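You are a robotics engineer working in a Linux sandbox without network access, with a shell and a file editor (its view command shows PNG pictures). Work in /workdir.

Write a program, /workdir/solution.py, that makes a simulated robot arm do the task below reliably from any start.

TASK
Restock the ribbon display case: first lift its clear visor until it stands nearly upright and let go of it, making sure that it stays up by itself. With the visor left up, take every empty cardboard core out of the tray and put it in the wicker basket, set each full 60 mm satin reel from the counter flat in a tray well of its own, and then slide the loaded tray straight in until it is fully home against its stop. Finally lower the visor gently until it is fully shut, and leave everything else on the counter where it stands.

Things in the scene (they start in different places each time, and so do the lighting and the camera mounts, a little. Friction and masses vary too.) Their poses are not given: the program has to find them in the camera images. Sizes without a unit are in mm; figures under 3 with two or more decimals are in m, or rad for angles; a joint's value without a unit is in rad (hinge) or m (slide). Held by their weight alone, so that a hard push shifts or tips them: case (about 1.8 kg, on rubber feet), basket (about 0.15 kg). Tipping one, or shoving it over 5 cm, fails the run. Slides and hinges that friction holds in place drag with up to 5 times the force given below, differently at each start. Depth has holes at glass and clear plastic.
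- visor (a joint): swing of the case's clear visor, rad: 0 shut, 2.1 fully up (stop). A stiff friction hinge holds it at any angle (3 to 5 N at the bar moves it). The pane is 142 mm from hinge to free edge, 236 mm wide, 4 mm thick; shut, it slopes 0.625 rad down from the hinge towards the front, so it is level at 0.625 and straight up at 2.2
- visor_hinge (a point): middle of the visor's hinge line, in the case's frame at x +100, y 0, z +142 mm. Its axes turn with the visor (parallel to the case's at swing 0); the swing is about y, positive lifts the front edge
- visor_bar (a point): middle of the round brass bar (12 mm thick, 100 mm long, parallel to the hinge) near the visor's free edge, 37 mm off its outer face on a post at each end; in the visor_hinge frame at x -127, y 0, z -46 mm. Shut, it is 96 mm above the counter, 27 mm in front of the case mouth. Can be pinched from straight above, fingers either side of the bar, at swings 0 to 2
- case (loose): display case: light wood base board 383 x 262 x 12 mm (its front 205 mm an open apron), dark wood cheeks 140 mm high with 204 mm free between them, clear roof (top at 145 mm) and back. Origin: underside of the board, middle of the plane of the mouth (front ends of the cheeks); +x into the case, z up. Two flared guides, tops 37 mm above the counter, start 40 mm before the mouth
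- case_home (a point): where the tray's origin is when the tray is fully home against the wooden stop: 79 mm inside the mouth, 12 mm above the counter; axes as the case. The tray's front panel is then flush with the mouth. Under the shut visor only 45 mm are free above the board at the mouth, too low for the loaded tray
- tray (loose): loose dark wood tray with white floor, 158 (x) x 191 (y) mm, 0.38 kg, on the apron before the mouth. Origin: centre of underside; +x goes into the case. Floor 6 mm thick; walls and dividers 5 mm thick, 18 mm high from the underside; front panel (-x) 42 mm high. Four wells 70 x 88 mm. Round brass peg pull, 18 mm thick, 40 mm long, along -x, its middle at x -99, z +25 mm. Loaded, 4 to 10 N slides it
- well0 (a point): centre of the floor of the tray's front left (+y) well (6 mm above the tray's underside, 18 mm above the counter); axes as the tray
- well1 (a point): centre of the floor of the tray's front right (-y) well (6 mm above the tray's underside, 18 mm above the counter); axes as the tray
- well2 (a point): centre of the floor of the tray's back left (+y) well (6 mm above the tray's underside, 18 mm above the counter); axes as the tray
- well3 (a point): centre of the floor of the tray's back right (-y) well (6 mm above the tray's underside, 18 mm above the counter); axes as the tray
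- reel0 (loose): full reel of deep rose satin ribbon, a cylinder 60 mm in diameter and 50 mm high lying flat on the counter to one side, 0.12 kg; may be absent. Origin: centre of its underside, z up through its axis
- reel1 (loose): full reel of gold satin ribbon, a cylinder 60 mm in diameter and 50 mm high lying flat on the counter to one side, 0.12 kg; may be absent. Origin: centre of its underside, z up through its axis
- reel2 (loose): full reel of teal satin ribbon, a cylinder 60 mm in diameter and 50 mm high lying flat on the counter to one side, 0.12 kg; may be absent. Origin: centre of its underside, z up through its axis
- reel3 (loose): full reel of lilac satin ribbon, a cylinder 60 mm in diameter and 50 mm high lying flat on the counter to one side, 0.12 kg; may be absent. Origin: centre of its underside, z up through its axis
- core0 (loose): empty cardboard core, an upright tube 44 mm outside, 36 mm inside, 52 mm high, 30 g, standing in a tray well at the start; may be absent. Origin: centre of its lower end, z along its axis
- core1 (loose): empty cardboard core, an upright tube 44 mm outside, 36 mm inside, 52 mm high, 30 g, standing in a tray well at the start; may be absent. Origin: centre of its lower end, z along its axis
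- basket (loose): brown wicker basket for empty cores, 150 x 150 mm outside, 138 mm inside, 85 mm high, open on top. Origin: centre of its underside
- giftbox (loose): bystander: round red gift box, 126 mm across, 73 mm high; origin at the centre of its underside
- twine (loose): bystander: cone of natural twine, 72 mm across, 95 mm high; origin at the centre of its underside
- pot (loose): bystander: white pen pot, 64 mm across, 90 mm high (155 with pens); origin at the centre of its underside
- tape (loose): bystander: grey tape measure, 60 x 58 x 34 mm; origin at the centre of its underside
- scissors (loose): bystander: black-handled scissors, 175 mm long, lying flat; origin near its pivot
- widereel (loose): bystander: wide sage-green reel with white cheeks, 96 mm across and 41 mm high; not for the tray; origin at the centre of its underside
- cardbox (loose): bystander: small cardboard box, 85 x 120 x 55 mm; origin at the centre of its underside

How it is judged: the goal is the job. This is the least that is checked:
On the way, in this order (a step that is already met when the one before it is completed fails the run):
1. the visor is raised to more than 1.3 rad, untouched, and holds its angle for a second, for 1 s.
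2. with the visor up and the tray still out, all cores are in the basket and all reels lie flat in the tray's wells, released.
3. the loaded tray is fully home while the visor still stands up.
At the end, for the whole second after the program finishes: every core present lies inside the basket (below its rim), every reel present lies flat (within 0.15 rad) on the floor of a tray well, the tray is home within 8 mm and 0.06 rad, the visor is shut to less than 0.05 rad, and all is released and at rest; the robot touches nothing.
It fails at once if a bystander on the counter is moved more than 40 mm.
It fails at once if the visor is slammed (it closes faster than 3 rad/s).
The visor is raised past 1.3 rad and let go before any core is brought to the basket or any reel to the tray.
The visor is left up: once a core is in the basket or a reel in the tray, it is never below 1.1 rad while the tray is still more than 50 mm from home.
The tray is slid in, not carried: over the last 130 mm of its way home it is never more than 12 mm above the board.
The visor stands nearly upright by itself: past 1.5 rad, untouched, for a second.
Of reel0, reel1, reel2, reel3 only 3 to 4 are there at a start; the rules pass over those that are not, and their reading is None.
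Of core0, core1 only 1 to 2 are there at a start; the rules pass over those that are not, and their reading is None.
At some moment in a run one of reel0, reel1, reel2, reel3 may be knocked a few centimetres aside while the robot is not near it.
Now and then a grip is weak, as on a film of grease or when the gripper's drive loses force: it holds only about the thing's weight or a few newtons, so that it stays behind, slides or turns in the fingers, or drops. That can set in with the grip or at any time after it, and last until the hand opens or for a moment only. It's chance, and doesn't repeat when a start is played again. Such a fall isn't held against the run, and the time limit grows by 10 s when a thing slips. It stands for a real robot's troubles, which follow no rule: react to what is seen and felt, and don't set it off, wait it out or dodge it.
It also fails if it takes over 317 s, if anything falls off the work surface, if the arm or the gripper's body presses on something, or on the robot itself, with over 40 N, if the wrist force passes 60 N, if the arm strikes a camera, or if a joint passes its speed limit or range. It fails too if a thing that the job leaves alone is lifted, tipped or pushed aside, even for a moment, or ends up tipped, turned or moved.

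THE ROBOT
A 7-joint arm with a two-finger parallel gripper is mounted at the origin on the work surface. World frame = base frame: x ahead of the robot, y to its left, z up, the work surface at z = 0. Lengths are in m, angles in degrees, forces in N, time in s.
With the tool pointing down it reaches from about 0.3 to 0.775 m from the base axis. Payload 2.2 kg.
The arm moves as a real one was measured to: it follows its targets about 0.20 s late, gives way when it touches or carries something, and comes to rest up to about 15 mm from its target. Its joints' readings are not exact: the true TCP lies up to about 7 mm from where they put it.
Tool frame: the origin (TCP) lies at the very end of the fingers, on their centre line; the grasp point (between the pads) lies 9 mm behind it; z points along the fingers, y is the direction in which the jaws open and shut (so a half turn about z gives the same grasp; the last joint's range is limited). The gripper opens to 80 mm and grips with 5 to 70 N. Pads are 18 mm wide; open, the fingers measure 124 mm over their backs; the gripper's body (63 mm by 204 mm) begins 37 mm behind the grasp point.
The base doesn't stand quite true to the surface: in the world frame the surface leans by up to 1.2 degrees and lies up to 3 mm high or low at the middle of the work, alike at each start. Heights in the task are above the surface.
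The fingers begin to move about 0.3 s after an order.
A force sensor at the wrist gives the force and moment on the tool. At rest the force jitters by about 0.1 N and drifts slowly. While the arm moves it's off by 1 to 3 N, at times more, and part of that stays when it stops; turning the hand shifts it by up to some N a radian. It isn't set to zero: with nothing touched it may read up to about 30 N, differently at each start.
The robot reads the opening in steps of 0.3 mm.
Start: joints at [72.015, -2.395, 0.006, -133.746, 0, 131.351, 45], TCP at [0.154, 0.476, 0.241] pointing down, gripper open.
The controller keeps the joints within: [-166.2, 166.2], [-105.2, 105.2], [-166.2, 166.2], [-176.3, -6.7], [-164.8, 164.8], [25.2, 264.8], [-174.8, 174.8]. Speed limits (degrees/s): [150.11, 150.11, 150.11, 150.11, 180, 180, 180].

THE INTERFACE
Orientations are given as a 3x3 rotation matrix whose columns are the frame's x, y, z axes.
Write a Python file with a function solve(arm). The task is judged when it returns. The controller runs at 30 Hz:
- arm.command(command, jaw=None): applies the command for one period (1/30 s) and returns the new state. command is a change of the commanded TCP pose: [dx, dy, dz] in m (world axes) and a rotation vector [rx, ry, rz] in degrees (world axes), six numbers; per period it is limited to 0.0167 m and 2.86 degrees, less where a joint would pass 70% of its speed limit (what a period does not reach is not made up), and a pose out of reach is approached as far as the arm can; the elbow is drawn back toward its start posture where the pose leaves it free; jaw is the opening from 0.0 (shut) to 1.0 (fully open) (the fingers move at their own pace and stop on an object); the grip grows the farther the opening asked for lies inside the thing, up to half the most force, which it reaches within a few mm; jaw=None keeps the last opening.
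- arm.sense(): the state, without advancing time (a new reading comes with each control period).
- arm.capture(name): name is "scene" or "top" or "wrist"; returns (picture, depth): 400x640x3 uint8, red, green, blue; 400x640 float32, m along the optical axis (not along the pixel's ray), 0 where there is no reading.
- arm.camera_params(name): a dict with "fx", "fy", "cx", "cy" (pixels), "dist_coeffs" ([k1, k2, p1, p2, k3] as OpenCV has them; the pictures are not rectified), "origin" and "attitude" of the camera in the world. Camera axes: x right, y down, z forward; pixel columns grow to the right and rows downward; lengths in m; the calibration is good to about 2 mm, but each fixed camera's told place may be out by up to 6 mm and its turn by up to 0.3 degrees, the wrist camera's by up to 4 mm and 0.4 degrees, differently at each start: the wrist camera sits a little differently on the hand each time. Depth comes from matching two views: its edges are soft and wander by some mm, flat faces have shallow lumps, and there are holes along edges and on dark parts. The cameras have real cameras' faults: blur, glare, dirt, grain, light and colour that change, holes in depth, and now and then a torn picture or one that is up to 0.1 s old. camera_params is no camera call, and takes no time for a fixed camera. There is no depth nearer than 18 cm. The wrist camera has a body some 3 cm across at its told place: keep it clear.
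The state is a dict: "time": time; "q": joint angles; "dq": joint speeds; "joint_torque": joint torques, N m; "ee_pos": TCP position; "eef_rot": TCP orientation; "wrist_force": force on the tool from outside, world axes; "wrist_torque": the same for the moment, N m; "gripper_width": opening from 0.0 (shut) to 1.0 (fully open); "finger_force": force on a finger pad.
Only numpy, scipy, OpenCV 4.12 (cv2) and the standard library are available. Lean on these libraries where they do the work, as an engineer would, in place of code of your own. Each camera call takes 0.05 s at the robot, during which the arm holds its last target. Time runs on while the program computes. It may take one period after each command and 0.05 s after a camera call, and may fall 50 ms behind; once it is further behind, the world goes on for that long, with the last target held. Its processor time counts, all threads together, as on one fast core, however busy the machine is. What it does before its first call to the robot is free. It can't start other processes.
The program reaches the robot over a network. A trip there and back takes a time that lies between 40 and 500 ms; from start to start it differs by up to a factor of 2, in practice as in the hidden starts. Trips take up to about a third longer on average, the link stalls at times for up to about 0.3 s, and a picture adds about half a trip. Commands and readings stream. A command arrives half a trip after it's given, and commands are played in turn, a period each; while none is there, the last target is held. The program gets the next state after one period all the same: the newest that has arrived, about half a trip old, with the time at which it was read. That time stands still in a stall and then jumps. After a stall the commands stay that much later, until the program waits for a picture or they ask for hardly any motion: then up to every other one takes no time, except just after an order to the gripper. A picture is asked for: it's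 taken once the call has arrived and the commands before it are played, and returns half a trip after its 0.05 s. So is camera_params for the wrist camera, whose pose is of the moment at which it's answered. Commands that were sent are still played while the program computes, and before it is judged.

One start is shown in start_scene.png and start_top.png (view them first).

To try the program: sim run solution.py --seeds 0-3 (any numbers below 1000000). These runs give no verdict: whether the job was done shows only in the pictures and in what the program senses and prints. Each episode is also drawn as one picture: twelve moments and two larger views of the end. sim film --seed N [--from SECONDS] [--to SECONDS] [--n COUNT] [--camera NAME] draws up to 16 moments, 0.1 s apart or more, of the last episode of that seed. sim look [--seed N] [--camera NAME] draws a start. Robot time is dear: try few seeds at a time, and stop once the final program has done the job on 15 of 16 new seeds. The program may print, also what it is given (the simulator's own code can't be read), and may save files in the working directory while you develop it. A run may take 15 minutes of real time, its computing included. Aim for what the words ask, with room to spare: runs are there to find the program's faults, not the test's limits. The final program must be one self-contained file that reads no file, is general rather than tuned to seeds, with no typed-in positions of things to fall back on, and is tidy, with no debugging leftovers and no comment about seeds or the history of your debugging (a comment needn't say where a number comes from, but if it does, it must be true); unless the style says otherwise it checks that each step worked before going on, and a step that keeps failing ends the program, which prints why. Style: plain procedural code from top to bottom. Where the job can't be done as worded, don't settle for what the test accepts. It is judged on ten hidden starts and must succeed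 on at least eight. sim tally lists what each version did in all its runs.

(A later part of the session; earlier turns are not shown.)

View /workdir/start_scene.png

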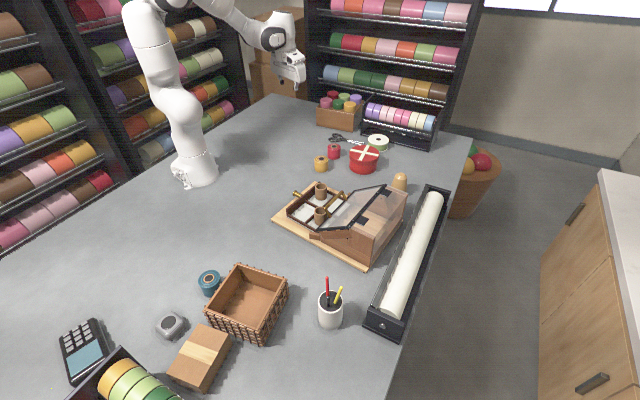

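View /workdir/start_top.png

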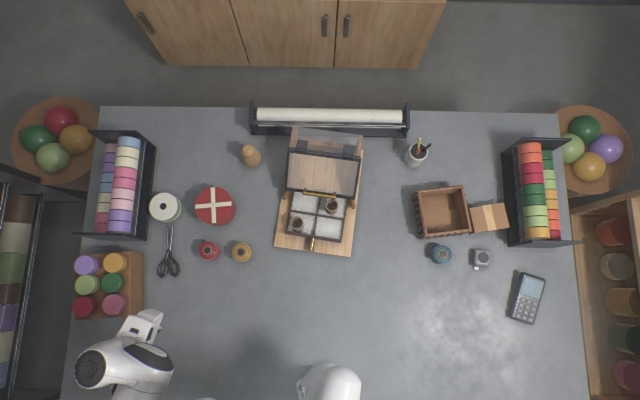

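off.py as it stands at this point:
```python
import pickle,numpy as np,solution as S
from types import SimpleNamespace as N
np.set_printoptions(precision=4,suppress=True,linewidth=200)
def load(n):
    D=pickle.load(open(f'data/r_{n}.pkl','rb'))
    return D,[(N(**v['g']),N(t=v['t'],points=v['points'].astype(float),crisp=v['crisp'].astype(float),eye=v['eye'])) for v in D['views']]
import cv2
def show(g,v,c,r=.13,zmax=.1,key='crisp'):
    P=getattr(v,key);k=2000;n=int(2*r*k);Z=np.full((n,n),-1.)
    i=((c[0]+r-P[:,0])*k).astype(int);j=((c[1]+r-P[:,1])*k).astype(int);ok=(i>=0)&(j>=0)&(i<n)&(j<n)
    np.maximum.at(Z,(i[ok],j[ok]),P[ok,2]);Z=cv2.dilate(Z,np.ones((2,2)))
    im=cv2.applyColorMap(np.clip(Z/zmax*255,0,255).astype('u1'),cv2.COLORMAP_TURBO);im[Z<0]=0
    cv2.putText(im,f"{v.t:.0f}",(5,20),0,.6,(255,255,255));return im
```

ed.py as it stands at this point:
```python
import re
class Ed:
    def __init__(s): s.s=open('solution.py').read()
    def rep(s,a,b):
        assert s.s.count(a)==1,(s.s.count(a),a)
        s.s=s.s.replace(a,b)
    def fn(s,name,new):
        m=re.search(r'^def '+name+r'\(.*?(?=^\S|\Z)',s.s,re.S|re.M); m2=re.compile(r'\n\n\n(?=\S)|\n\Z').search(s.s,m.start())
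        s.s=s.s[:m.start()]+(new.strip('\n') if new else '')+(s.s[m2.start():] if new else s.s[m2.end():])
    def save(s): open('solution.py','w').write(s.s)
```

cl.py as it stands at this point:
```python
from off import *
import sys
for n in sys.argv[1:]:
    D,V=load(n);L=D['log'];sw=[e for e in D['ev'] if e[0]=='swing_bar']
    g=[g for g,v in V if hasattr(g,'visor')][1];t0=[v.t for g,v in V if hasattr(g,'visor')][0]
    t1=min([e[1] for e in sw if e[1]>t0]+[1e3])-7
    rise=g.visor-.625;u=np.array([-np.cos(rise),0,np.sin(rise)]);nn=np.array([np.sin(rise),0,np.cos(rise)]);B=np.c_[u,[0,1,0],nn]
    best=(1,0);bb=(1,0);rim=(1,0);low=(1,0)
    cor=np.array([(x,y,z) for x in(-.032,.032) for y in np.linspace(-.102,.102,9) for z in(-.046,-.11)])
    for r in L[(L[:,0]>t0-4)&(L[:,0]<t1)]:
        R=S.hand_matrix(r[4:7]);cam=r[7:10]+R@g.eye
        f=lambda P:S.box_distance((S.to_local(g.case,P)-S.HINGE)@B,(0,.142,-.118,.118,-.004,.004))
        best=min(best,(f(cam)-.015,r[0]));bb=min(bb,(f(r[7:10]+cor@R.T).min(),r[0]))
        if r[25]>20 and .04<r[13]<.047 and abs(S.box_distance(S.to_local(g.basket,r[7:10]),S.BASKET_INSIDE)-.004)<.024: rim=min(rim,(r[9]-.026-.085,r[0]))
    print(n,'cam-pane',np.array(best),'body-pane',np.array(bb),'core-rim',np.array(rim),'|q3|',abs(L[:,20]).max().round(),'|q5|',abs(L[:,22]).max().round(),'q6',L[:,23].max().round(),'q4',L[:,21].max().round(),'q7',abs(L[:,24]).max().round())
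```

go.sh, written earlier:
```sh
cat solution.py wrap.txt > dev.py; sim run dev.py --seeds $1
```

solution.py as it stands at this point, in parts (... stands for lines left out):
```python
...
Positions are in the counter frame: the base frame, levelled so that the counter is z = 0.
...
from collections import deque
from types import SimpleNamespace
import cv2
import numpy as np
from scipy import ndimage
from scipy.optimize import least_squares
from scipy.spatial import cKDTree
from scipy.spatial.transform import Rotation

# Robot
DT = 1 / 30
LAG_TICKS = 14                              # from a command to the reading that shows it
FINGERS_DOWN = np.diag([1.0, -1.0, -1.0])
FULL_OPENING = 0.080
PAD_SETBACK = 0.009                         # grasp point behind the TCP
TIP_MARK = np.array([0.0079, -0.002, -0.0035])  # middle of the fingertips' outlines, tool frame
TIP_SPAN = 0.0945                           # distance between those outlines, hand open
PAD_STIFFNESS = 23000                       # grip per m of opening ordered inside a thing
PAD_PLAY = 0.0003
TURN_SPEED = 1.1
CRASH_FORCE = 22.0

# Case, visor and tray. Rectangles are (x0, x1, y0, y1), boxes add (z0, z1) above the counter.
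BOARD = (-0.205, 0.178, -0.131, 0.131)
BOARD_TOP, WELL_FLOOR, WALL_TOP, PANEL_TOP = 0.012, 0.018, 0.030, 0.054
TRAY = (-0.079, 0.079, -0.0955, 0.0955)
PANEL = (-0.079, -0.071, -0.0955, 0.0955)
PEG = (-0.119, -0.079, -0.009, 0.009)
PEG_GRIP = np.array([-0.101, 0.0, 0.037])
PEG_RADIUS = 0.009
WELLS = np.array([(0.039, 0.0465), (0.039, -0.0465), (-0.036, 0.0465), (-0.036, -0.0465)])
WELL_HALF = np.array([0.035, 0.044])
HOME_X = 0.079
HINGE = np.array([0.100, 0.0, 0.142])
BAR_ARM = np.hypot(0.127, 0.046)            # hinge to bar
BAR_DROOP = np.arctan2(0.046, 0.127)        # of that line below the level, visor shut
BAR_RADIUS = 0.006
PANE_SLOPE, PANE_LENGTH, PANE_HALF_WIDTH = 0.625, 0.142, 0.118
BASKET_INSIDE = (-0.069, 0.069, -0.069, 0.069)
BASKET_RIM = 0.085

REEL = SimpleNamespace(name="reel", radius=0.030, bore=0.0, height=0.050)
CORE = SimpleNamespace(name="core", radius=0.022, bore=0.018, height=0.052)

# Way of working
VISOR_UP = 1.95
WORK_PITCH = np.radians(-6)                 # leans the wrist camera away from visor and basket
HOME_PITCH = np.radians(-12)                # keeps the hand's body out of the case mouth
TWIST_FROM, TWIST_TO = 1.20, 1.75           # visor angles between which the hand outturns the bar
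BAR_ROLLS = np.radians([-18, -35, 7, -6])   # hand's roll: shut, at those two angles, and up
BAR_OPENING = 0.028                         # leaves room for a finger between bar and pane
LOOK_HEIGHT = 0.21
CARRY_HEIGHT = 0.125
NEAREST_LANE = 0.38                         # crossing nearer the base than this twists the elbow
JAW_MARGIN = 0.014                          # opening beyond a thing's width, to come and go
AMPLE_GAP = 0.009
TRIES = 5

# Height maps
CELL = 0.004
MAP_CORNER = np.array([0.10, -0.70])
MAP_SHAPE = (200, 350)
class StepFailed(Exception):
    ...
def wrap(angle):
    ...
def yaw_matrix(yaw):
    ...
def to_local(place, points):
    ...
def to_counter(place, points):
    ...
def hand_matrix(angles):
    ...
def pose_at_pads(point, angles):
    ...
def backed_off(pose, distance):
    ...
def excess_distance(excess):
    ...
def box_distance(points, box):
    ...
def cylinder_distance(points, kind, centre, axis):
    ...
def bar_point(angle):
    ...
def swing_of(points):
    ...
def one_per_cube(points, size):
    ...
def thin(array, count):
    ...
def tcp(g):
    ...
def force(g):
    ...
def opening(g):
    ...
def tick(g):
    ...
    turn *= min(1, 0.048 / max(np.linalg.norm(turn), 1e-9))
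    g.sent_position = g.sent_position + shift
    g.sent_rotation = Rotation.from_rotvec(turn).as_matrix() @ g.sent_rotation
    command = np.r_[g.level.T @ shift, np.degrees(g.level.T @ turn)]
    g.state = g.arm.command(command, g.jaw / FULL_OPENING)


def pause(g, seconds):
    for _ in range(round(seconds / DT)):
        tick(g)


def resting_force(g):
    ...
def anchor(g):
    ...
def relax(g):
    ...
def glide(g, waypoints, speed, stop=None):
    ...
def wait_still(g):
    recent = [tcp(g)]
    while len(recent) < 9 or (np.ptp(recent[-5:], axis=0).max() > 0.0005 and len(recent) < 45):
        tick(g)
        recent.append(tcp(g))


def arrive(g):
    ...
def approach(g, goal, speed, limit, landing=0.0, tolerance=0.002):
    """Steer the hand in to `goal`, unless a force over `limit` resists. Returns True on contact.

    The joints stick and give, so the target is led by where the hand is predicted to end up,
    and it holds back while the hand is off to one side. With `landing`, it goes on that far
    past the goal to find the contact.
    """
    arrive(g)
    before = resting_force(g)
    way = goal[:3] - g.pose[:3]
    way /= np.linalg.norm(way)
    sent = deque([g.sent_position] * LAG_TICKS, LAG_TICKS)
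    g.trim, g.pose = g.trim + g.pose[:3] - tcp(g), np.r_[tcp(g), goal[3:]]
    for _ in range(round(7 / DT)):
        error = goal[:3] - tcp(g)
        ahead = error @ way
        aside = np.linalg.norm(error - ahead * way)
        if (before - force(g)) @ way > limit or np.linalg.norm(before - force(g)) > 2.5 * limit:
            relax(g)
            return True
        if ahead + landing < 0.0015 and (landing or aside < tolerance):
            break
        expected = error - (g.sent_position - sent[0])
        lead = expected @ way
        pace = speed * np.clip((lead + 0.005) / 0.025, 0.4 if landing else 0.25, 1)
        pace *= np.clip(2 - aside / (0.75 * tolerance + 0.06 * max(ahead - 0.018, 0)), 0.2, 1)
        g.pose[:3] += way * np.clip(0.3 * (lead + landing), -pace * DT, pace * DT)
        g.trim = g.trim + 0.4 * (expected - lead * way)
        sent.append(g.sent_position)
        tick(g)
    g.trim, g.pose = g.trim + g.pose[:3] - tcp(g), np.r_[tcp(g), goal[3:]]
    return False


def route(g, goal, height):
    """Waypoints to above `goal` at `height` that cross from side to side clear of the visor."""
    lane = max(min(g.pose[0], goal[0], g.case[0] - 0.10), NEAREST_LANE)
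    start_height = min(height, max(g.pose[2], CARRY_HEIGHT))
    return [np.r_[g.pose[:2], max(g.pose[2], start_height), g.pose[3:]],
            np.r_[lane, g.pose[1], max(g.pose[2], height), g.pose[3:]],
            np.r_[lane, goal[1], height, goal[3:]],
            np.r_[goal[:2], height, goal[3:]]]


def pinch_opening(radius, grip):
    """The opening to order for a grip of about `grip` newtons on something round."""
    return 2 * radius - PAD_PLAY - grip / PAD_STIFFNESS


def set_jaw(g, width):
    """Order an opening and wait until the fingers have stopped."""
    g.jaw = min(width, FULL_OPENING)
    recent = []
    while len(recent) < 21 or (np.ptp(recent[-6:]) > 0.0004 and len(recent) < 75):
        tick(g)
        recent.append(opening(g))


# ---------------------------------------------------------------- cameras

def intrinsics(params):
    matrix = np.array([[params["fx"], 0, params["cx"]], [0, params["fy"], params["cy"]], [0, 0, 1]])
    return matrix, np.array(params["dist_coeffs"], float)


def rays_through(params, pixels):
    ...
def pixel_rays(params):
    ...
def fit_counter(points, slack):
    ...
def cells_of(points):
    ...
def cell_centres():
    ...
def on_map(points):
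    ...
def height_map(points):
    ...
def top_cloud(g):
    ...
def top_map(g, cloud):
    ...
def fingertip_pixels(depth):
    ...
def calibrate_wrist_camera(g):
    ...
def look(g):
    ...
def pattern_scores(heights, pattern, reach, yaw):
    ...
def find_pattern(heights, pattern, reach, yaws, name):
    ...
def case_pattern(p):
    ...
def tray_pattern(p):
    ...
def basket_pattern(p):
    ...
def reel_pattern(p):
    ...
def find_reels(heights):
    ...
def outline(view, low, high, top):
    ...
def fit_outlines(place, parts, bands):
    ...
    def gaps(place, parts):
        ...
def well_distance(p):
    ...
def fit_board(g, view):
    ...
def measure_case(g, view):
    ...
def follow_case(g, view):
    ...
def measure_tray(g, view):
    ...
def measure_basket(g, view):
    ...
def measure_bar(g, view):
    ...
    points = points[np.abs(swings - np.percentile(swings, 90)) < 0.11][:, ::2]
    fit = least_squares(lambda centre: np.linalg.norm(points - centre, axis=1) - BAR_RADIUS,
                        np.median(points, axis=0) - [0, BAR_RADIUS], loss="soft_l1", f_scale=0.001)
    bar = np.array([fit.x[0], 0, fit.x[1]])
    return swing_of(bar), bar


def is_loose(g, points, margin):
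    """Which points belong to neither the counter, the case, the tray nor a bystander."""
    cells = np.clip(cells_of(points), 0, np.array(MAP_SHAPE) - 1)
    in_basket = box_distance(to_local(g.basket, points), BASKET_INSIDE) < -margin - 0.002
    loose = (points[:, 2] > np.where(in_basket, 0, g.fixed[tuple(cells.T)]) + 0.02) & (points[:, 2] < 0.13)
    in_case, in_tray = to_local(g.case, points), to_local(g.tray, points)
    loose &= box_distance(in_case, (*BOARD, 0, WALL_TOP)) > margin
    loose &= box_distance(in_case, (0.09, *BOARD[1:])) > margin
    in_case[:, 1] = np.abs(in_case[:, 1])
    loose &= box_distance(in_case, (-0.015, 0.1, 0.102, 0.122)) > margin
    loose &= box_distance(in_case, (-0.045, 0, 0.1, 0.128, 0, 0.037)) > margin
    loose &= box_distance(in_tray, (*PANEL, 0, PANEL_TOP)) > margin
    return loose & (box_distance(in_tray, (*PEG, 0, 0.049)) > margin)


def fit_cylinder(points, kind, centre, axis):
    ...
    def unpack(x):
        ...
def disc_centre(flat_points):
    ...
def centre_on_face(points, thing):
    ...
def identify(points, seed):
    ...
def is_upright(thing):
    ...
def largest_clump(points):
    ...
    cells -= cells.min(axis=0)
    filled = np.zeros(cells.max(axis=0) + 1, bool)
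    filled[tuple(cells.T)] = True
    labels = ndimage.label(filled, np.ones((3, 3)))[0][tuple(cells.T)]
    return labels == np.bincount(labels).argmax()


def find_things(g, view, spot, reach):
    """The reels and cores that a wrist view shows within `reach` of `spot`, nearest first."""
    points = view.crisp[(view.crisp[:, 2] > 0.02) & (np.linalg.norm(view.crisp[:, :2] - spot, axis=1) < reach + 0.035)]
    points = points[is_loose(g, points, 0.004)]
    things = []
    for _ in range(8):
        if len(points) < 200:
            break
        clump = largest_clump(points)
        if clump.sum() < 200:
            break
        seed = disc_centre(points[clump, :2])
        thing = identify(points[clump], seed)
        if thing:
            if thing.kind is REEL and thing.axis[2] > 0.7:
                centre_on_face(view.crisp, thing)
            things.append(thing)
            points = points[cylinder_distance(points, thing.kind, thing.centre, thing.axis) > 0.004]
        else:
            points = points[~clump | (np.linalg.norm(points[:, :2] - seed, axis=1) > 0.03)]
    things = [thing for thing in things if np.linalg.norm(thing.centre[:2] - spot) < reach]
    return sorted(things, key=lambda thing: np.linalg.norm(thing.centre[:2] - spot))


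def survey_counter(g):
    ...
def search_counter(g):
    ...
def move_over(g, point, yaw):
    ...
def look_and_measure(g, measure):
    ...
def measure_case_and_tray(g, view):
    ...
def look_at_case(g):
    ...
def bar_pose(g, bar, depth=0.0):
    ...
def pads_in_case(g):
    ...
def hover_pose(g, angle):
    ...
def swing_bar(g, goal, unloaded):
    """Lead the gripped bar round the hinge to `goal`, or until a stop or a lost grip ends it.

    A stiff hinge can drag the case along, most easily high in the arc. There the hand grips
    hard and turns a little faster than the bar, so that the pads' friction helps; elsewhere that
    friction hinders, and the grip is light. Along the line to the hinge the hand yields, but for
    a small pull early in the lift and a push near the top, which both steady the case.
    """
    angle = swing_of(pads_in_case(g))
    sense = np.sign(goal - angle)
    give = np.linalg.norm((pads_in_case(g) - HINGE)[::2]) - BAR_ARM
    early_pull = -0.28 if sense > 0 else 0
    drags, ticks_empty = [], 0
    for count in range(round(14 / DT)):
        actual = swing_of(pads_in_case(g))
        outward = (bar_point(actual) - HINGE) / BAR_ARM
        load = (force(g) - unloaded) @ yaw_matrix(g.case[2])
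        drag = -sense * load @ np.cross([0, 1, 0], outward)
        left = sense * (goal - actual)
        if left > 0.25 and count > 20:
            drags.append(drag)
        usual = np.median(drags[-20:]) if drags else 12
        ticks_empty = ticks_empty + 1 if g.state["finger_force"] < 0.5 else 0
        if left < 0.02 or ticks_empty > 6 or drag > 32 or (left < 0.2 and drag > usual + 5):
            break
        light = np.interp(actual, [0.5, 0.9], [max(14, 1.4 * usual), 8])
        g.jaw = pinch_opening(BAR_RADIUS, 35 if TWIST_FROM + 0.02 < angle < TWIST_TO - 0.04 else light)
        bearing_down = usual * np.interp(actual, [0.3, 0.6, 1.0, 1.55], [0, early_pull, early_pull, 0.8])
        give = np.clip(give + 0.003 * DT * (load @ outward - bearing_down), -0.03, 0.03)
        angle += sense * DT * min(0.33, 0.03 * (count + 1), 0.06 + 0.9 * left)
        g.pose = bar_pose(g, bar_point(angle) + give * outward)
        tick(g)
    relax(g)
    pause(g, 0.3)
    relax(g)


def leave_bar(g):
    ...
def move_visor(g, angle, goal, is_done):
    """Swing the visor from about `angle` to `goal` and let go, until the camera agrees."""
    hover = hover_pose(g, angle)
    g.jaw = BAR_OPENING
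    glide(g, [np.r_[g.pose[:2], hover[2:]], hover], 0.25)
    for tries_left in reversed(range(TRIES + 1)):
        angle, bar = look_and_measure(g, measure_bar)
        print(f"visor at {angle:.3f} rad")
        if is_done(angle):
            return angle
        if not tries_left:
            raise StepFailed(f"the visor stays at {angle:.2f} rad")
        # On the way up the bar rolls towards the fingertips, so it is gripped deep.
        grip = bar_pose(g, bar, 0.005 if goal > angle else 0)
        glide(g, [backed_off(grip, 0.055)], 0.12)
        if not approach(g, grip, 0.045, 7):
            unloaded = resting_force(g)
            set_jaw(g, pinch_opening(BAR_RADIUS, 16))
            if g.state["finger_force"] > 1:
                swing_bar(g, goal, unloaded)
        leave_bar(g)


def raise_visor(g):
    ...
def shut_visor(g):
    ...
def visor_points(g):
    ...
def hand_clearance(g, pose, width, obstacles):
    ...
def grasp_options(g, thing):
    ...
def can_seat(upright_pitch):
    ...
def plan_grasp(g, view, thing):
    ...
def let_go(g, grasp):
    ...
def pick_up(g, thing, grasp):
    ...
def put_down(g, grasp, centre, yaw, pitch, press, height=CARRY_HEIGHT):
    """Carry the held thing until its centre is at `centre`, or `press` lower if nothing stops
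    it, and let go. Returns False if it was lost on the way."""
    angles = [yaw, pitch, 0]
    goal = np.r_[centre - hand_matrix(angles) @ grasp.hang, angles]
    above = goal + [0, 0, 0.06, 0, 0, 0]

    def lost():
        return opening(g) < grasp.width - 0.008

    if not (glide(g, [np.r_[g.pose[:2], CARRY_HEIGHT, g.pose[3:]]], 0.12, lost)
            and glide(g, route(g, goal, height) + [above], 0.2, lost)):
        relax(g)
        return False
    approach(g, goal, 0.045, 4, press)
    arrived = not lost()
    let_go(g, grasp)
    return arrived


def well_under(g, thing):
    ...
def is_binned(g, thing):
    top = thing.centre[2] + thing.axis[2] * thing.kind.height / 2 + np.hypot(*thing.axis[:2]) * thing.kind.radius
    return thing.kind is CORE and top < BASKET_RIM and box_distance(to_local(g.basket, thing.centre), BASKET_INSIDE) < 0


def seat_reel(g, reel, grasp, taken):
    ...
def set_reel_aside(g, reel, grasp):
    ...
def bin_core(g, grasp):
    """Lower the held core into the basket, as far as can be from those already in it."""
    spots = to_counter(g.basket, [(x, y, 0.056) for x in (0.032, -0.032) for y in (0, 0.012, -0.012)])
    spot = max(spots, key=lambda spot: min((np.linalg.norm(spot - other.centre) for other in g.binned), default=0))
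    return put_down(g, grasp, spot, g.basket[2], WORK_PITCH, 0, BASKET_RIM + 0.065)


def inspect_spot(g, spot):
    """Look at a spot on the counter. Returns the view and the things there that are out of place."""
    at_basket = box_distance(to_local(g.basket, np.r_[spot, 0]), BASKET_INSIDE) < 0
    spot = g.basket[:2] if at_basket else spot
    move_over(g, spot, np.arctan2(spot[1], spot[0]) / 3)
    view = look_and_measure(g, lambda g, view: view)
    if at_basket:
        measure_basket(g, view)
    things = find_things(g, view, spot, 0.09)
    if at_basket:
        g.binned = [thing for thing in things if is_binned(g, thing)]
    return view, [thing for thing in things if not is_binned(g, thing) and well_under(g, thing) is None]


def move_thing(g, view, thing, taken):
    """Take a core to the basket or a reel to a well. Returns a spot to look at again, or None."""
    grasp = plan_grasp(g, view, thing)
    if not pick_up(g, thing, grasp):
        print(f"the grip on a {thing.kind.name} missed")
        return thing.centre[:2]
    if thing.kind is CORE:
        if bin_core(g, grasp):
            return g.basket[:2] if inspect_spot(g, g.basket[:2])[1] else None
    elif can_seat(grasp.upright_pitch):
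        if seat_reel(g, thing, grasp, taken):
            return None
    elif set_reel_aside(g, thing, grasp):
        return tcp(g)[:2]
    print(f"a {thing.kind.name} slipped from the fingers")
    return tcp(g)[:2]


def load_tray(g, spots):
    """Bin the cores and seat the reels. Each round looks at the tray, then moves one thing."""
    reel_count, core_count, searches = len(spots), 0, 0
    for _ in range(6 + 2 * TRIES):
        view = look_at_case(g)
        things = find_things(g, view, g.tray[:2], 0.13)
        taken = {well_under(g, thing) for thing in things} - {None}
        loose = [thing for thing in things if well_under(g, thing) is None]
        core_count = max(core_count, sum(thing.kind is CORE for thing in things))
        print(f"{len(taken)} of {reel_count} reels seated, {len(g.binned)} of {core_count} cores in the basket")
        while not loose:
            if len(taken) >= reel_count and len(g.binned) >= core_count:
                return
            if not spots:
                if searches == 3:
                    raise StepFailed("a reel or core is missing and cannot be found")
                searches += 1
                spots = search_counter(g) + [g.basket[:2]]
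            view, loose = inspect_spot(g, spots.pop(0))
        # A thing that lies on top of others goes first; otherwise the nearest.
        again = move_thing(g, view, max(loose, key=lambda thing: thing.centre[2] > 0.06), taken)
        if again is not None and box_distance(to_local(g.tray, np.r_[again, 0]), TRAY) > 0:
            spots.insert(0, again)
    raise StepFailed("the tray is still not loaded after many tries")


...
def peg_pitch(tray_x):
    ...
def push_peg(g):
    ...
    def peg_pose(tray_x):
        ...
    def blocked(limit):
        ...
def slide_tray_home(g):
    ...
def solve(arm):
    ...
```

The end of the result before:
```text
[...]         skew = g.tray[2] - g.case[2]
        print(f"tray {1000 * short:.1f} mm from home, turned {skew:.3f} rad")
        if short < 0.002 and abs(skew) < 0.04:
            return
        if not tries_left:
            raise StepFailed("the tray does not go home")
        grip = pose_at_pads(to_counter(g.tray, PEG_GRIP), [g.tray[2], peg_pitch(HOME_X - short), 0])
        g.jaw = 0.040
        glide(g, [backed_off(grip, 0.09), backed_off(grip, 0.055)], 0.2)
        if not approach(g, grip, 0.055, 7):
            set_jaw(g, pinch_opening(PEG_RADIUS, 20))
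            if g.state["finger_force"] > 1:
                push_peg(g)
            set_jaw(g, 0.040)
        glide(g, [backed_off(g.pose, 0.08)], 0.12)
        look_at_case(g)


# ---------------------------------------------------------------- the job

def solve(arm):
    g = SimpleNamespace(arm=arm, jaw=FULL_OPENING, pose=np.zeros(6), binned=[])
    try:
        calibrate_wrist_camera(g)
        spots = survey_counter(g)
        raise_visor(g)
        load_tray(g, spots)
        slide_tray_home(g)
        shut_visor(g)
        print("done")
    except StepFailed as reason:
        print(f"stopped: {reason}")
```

```bash
cd /workdir; cat > dr.py <<'E'
from off import *
import sys
np.set_printoptions(precision=0)
for n in sys.argv[1:]:
    D=pickle.load(open(f'data/r_{n}.pkl','rb'));L=D['log'];dt=np.diff(L[:,0]);o=[]
    for nm,a,b in D['ev']:
        if nm=='put_down':
            M=L[(L[:,0]>=a)&(L[:,0]<b)];p=M[:,7:10]-M[0,7:10];r=M[0,7:9]/np.linalg.norm(M[0,7:9])
            o.append(' '.join(f"{p[np.argmax(p[:,2]>h),:2]@r*1e3:.0f}" for h in(.02,.04,.06,.075))+f" t{np.abs(p[:np.argmax(p[:,2]>.07)+1,:2]@[-r[1],r[0]]).max()*1e3:.0f}")
    print(n,'stale',round(np.mean(dt==0),3),' | '.join(o))
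E
python3 dr.py 0.32344 0.35290 0.35033 0.34707 0.32306
```

```text
0.32344 stale 0.012 9 10 11 11 t3 | 9 0 0 0 t0 | 9 11 11 -16 t0 | 7 10 11 12 t5 | 8 11 12 13 t7 | 8 11 12 13 t6 | 7 10 12 12 t7
0.35290 stale 0.008 10 12 13 -6 t2 | 10 12 13 12 t3 | 9 12 13 14 t5 | 8 11 13 14 t9 | 9 13 15 16 t5
0.35033 stale 0.011 0 0 0 0 t0 | 10 11 13 -5 t0 | 9 11 12 12 t3 | 8 11 13 14 t10 | 9 11 14 14 t4 | 8 10 12 12 t7 | 8 11 13 14 t9
0.34707 stale 0.007 10 12 13 12 t2 | 8 11 13 14 t6 | 8 11 13 14 t8 | 8 11 12 13 t9 | 8 11 12 13 t6
0.32306 stale 0.015 9 11 12 3 t1 | 7 10 12 13 t3 | 8 12 13 14 t6 | 9 12 15 16 t2 | 8 10 11 12 t3
```

```bash
cd /workdir; python3 - <<'E'
from ed import Ed
import re
e=Ed()
e.rep('''def pause(g''','''def tick_until_read(g):
    """Tick, then hold the target while the link stalls and no new reading comes."""
    last = g.state["time"]
    for _ in range(15):
        tick(g)
        if g.state["time"] > last:
            return


def pause(g''')
e.rep('''        tick(g)
        recent.append(tcp(g))''','''        tick_until_read(g)
        recent.append(tcp(g))''')
e.rep('''        sent.append(g.sent_position)
        tick(g)''','''        sent.append(g.sent_position)
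        tick_until_read(g)''')
e.rep('''give * outward)
        tick(g)''','''give * outward)
        tick_until_read(g)''')
e.fn('set_jaw','''
def set_jaw(g, width):
    """Order an opening and wait until the fingers have moved and stopped."""
    g.jaw = min(width, FULL_OPENING)
    recent = [opening(g)]
    while len(recent) < 60:
        tick_until_read(g)
        recent.append(opening(g))
        if abs(recent[-1] - recent[0]) > 0.002 and np.ptp(recent[-5:]) < 0.0004:
            return
''')
e.rep('''    if not (glide(g, [np.r_[g.pose[:2], CARRY_HEIGHT, g.pose[3:]]], 0.12, lost)
''','''    inward = g.pose[:2] * (1 - LIFT_DRIFT / np.linalg.norm(g.pose[:2]))
    heights = g.pose[2] + 0.015, OVER_BASKET if is_in_basket(g, g.pose) else CARRY_HEIGHT
    if not (glide(g, [np.r_[inward, z, g.pose[3:]] for z in heights], 0.12, lost)
''')
e.rep("0, BASKET_RIM + 0.065)","0, OVER_BASKET)")
e.rep("CARRY_HEIGHT = 0.125\n","CARRY_HEIGHT = 0.125\nOVER_BASKET = 0.150\n")
e.rep("TURN_SPEED = 1.1","LIFT_DRIFT = 0.011                          # outwards, as the joints' friction reverses\nTURN_SPEED = 1.1")
e.rep('''def is_loose(''','''def is_in_basket(g, point):
    return box_distance(to_local(g.basket, np.r_[point[:2], 0]), BASKET_INSIDE) < 0


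def is_loose(''')
e.rep("top < BASKET_RIM and box_distance(to_local(g.basket, thing.centre), BASKET_INSIDE) < 0","top < BASKET_RIM and is_in_basket(g, thing.centre)")
e.rep("at_basket = box_distance(to_local(g.basket, np.r_[spot, 0]), BASKET_INSIDE) < 0","at_basket = is_in_basket(g, spot)")
e.rep("len(spots), 0, 0","len(spots), 1, 0")
e.rep("np.radians(-12)  ","np.radians(-15)  ")
e.rep('''    start_height = min(height, max(g.pose[2], CARRY_HEIGHT))
    return [np.r_[g.pose[:2], max(g.pose[2], start_height), g.pose[3:]],''','''    return [np.r_[g.pose[:2], max(g.pose[2], CARRY_HEIGHT), g.pose[3:]],''')
e.rep('''        if len(points) < 200:
            break
        clump = largest_clump(points)
        if clump.sum() < 200:
            break
''','''        if len(points) == 0:
            break
        clump = largest_clump(points)
        if clump.sum() < 200:
            break
''')
e.rep('''        angle, bar = look_and_measure(g, measure_bar)
        print(f"visor at {angle:.3f} rad")''','''        angle, bar = look_and_measure(g, measure_bar)
        print(f"visor at {angle:.3f} rad, case at {np.round(g.case, 3)}")''')
e.rep('''        if bin_core(g, grasp):
            return g.basket[:2] if inspect_spot(g, g.basket[:2])[1] else None''','''        if bin_core(g, grasp):
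            _, out_of_place = inspect_spot(g, g.basket[:2])
            return g.basket[:2] if out_of_place else None''')
e.rep("        angle += sense * DT * min","        angle += sense * DT * min")
e.rep("TIP_MARK = np.array([0.0079, -0.002, -0.0035])  # middle of the fingertips' outlines, tool frame\nTIP_SPAN = 0.0945                           # distance between those outlines, hand open\n",
      "TIP_SPAN = 0.0945                           # between the open fingertips' outlines in depth\nTIP_MARK = np.array([0.0079, -0.002, -0.0035])  # where their middle is taken to be, tool frame\n")
e.save()
w=open('wrap.txt').read()
E
cat > summ.sh <<'E'
grep -v -e plan_grasp -e 'reels seated' -e measure_ba -e 'approach  ' -e 'find_things' -e measure_tray -e 'gripped.* [1-3][0-9]$' $1 | cut -c1-170
E
time sh go.sh 15-17 > o.txt; sh summ.sh o.txt; N=$(grep -oP 'r_\K0\.\d+' o.txt); python3 cl.py $N; python3 dr.py $N; grep -oP 'reel w\d\[.*?\]' o.txt | sort -u | tr '\n' ' '
```

```text
seed 15: ran (200.73 s, 4.28 s of it while the program computed)
  peaks (forces smoothed over 0.04 s; joint_speed as a share of its limit): {'wrist_N': 17.55, 'joint_speed': 0.45}
  printed:
    [   9.4] visor at 0.003 rad, case at [ 0.626 -0.021 -0.112]
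    [  21.4]    swing_bar [106.   -0.9 273. ]
    [  27.1] visor at 1.763 rad, case at [ 0.65  -0.023 -0.112]
    [  35.2]    swing_bar [104.4   1.4 265.8]
    [  40.8] visor at 1.927 rad, case at [ 0.65  -0.023 -0.112]
    [  99.2]    approach contact [ 1.3 -0.2  1.6] 3.2s
    [ 117.7]    approach contact [0.  0.3 3.7] 2.7s
    [ 137.5]    approach contact [ 1.6 -0.4  1.4] 3.4s
    [ 157.5]    approach contact [1.3 0.3 3.3] 3.3s
    [ 162.7] tray 160.3 mm from home, turned 0.024 rad
    [ 177.1] tray -2.6 mm from home, turned -0.003 rad
    [ 180.9] visor at 1.923 rad, case at [ 0.651 -0.022 -0.108]
    [ 193.6]    swing_bar [-22.9   1.6  89.6]
    [ 199.4] visor at 0.001 rad, case at [ 0.651 -0.022 -0.108]
    [ 199.4] done
    /workdir/data/r_0.32344.pkl
seed 16: ran (187.17 s, 4.12 s of it while the program computed)
  peaks (forces smoothed over 0.04 s; joint_speed as a share of its limit): {'wrist_N': 16.15, 'joint_speed': 0.42}
  printed:
    [   9.0] visor at 0.003 rad, case at [ 0.623  0.022 -0.152]
    [  21.2]    swing_bar [108.8  -2.8 273.7]
    [  26.9] visor at 1.967 rad, case at [ 0.623  0.022 -0.152]
    [  85.6]    approach contact [0.2 0.2 1.5] 3.0s
    [ 104.7]    approach contact [ 0.1 -0.4  2.7] 2.8s
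    [ 123.5]    approach contact [0.2 0.1 0.5] 2.9s
    [ 143.8]    approach contact [ 1.  -0.2  3. ] 2.9s
    [ 148.7] tray 157.5 mm from home, turned -0.009 rad
    [ 163.8] tray -1.4 mm from home, turned -0.008 rad
    [ 167.7] visor at 1.971 rad, case at [ 0.622  0.022 -0.153]
    [ 180.2]    swing_bar [-24.    2.9  86.9]
    [ 185.8] visor at 0.002 rad, case at [ 0.622  0.022 -0.153]
    [ 185.8] done
    /workdir/data/r_0.32689.pkl
seed 17: ran (149.72 s, 3.26 s of it while the program computed)
  peaks (forces smoothed over 0.04 s; joint_speed as a share of its limit): {'wrist_N': 17.65, 'joint_speed': 0.45}
  printed:
    [   9.1] visor at 0.001 rad, case at [ 0.642 -0.028 -0.073]
    [  21.4]    swing_bar [109.6  -0.8 274.3]
    [  27.4] visor at 1.872 rad, case at [ 0.655 -0.029 -0.073]
    [  66.8]    approach contact [-0.1  0.   2. ] 2.8s
    [  86.3]    approach contact [0.7 0.1 3.9] 3.0s
    [ 105.7]    approach contact [-0.  -0.3  1.4] 2.7s
    [ 110.7] tray 160.8 mm from home, turned 0.020 rad
    [ 125.7] tray -2.2 mm from home, turned 0.001 rad
    [ 129.5] visor at 1.864 rad, case at [ 0.656 -0.029 -0.076]
    [ 142.7]    swing_bar [-22.8   1.5  87.8]
    [ 148.3] visor at 0.002 rad, case at [ 0.656 -0.029 -0.076]
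    [ 148.3] done
    /workdir/data/r_0.35382.pkl
seed 15 drawn, picture: /workdir/pics/film_50_15.png
seed 16 drawn, picture: /workdir/pics/film_50_16.png
seed 17 drawn, picture: /workdir/pics/film_50_17.png
3 run
0.32344 cam-pane [  0.0277 101.4833] body-pane [  0.0802 178.3667] core-rim [ 0.0375 73.6   ] |q3| 23.0 |q5| 11.0 q6 174.0 q4 -41.0 q7 102.0
0.32689 cam-pane [  0.0277 107.125 ] body-pane [  0.0814 165.0667] core-rim [ 0.0362 40.5667] |q3| 25.0 |q5| 27.0 q6 173.0 q4 -70.0 q7 104.0
0.35382 cam-pane [ 0.0242 69.2583] body-pane [  0.0678 126.975 ] core-rim [ 0.0329 41.1083] |q3| 21.0 |q5| 13.0 q6 173.0 q4 -38.0 q7 96.0
0.32344 stale 0.012 5 6 6 1 t1 | 5 6 6 -23 t2 | 4 5 5 5 t3 | 2 3 3 3 t9 | 4 3 4 5 t8 | 2 2 2 2 t7
0.32689 stale 0.008 5 6 5 2 t3 | 6 7 7 -10 t1 | 3 5 5 5 t5 | 4 5 6 5 t4 | 3 4 5 4 t4 | 4 5 5 5 t6
0.35382 stale 0.007 7 8 9 -15 t1 | 5 6 7 6 t5 | 4 5 6 5 t11 | 5 6 6 6 t7
reel w0[ 0.  -1.3] reel w0[ 0.2 -1. ] reel w0[ 0.4 -0.5] reel w0[ 0.4 -0.6] reel w0[ 1.  -0.1] reel w0[ 1.  -0.4] reel w0[ 1.4 -0.2] reel w0[-0.1 -1.2] reel w0[-0.2 -1.2] reel w1[ 0.3 -1. ] reel w1[ 0.4 -0.9] reel w1[ 0.5 -1.1] reel w1[ 0.6 -0.1] reel w1[ 0.8 -0.3] reel w1[ 1.  -0.2] reel w1[ 1.8 -0.3] reel w1[ 2.  -0.2] reel w1[ 2.  -0.6] reel w1[ 2.2 -0.8] reel w2[ 2.3 -0.4] reel w2[ 2.4 -0.2] reel w2[3.6 0.2] reel w3[2.1 1.1] reel w3[2.6 0.1] reel w3[3. 1.] reel w3[3.4 0.6] 

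real	4m46.224s
user	0m0.058s
sys	0m0.006s
```

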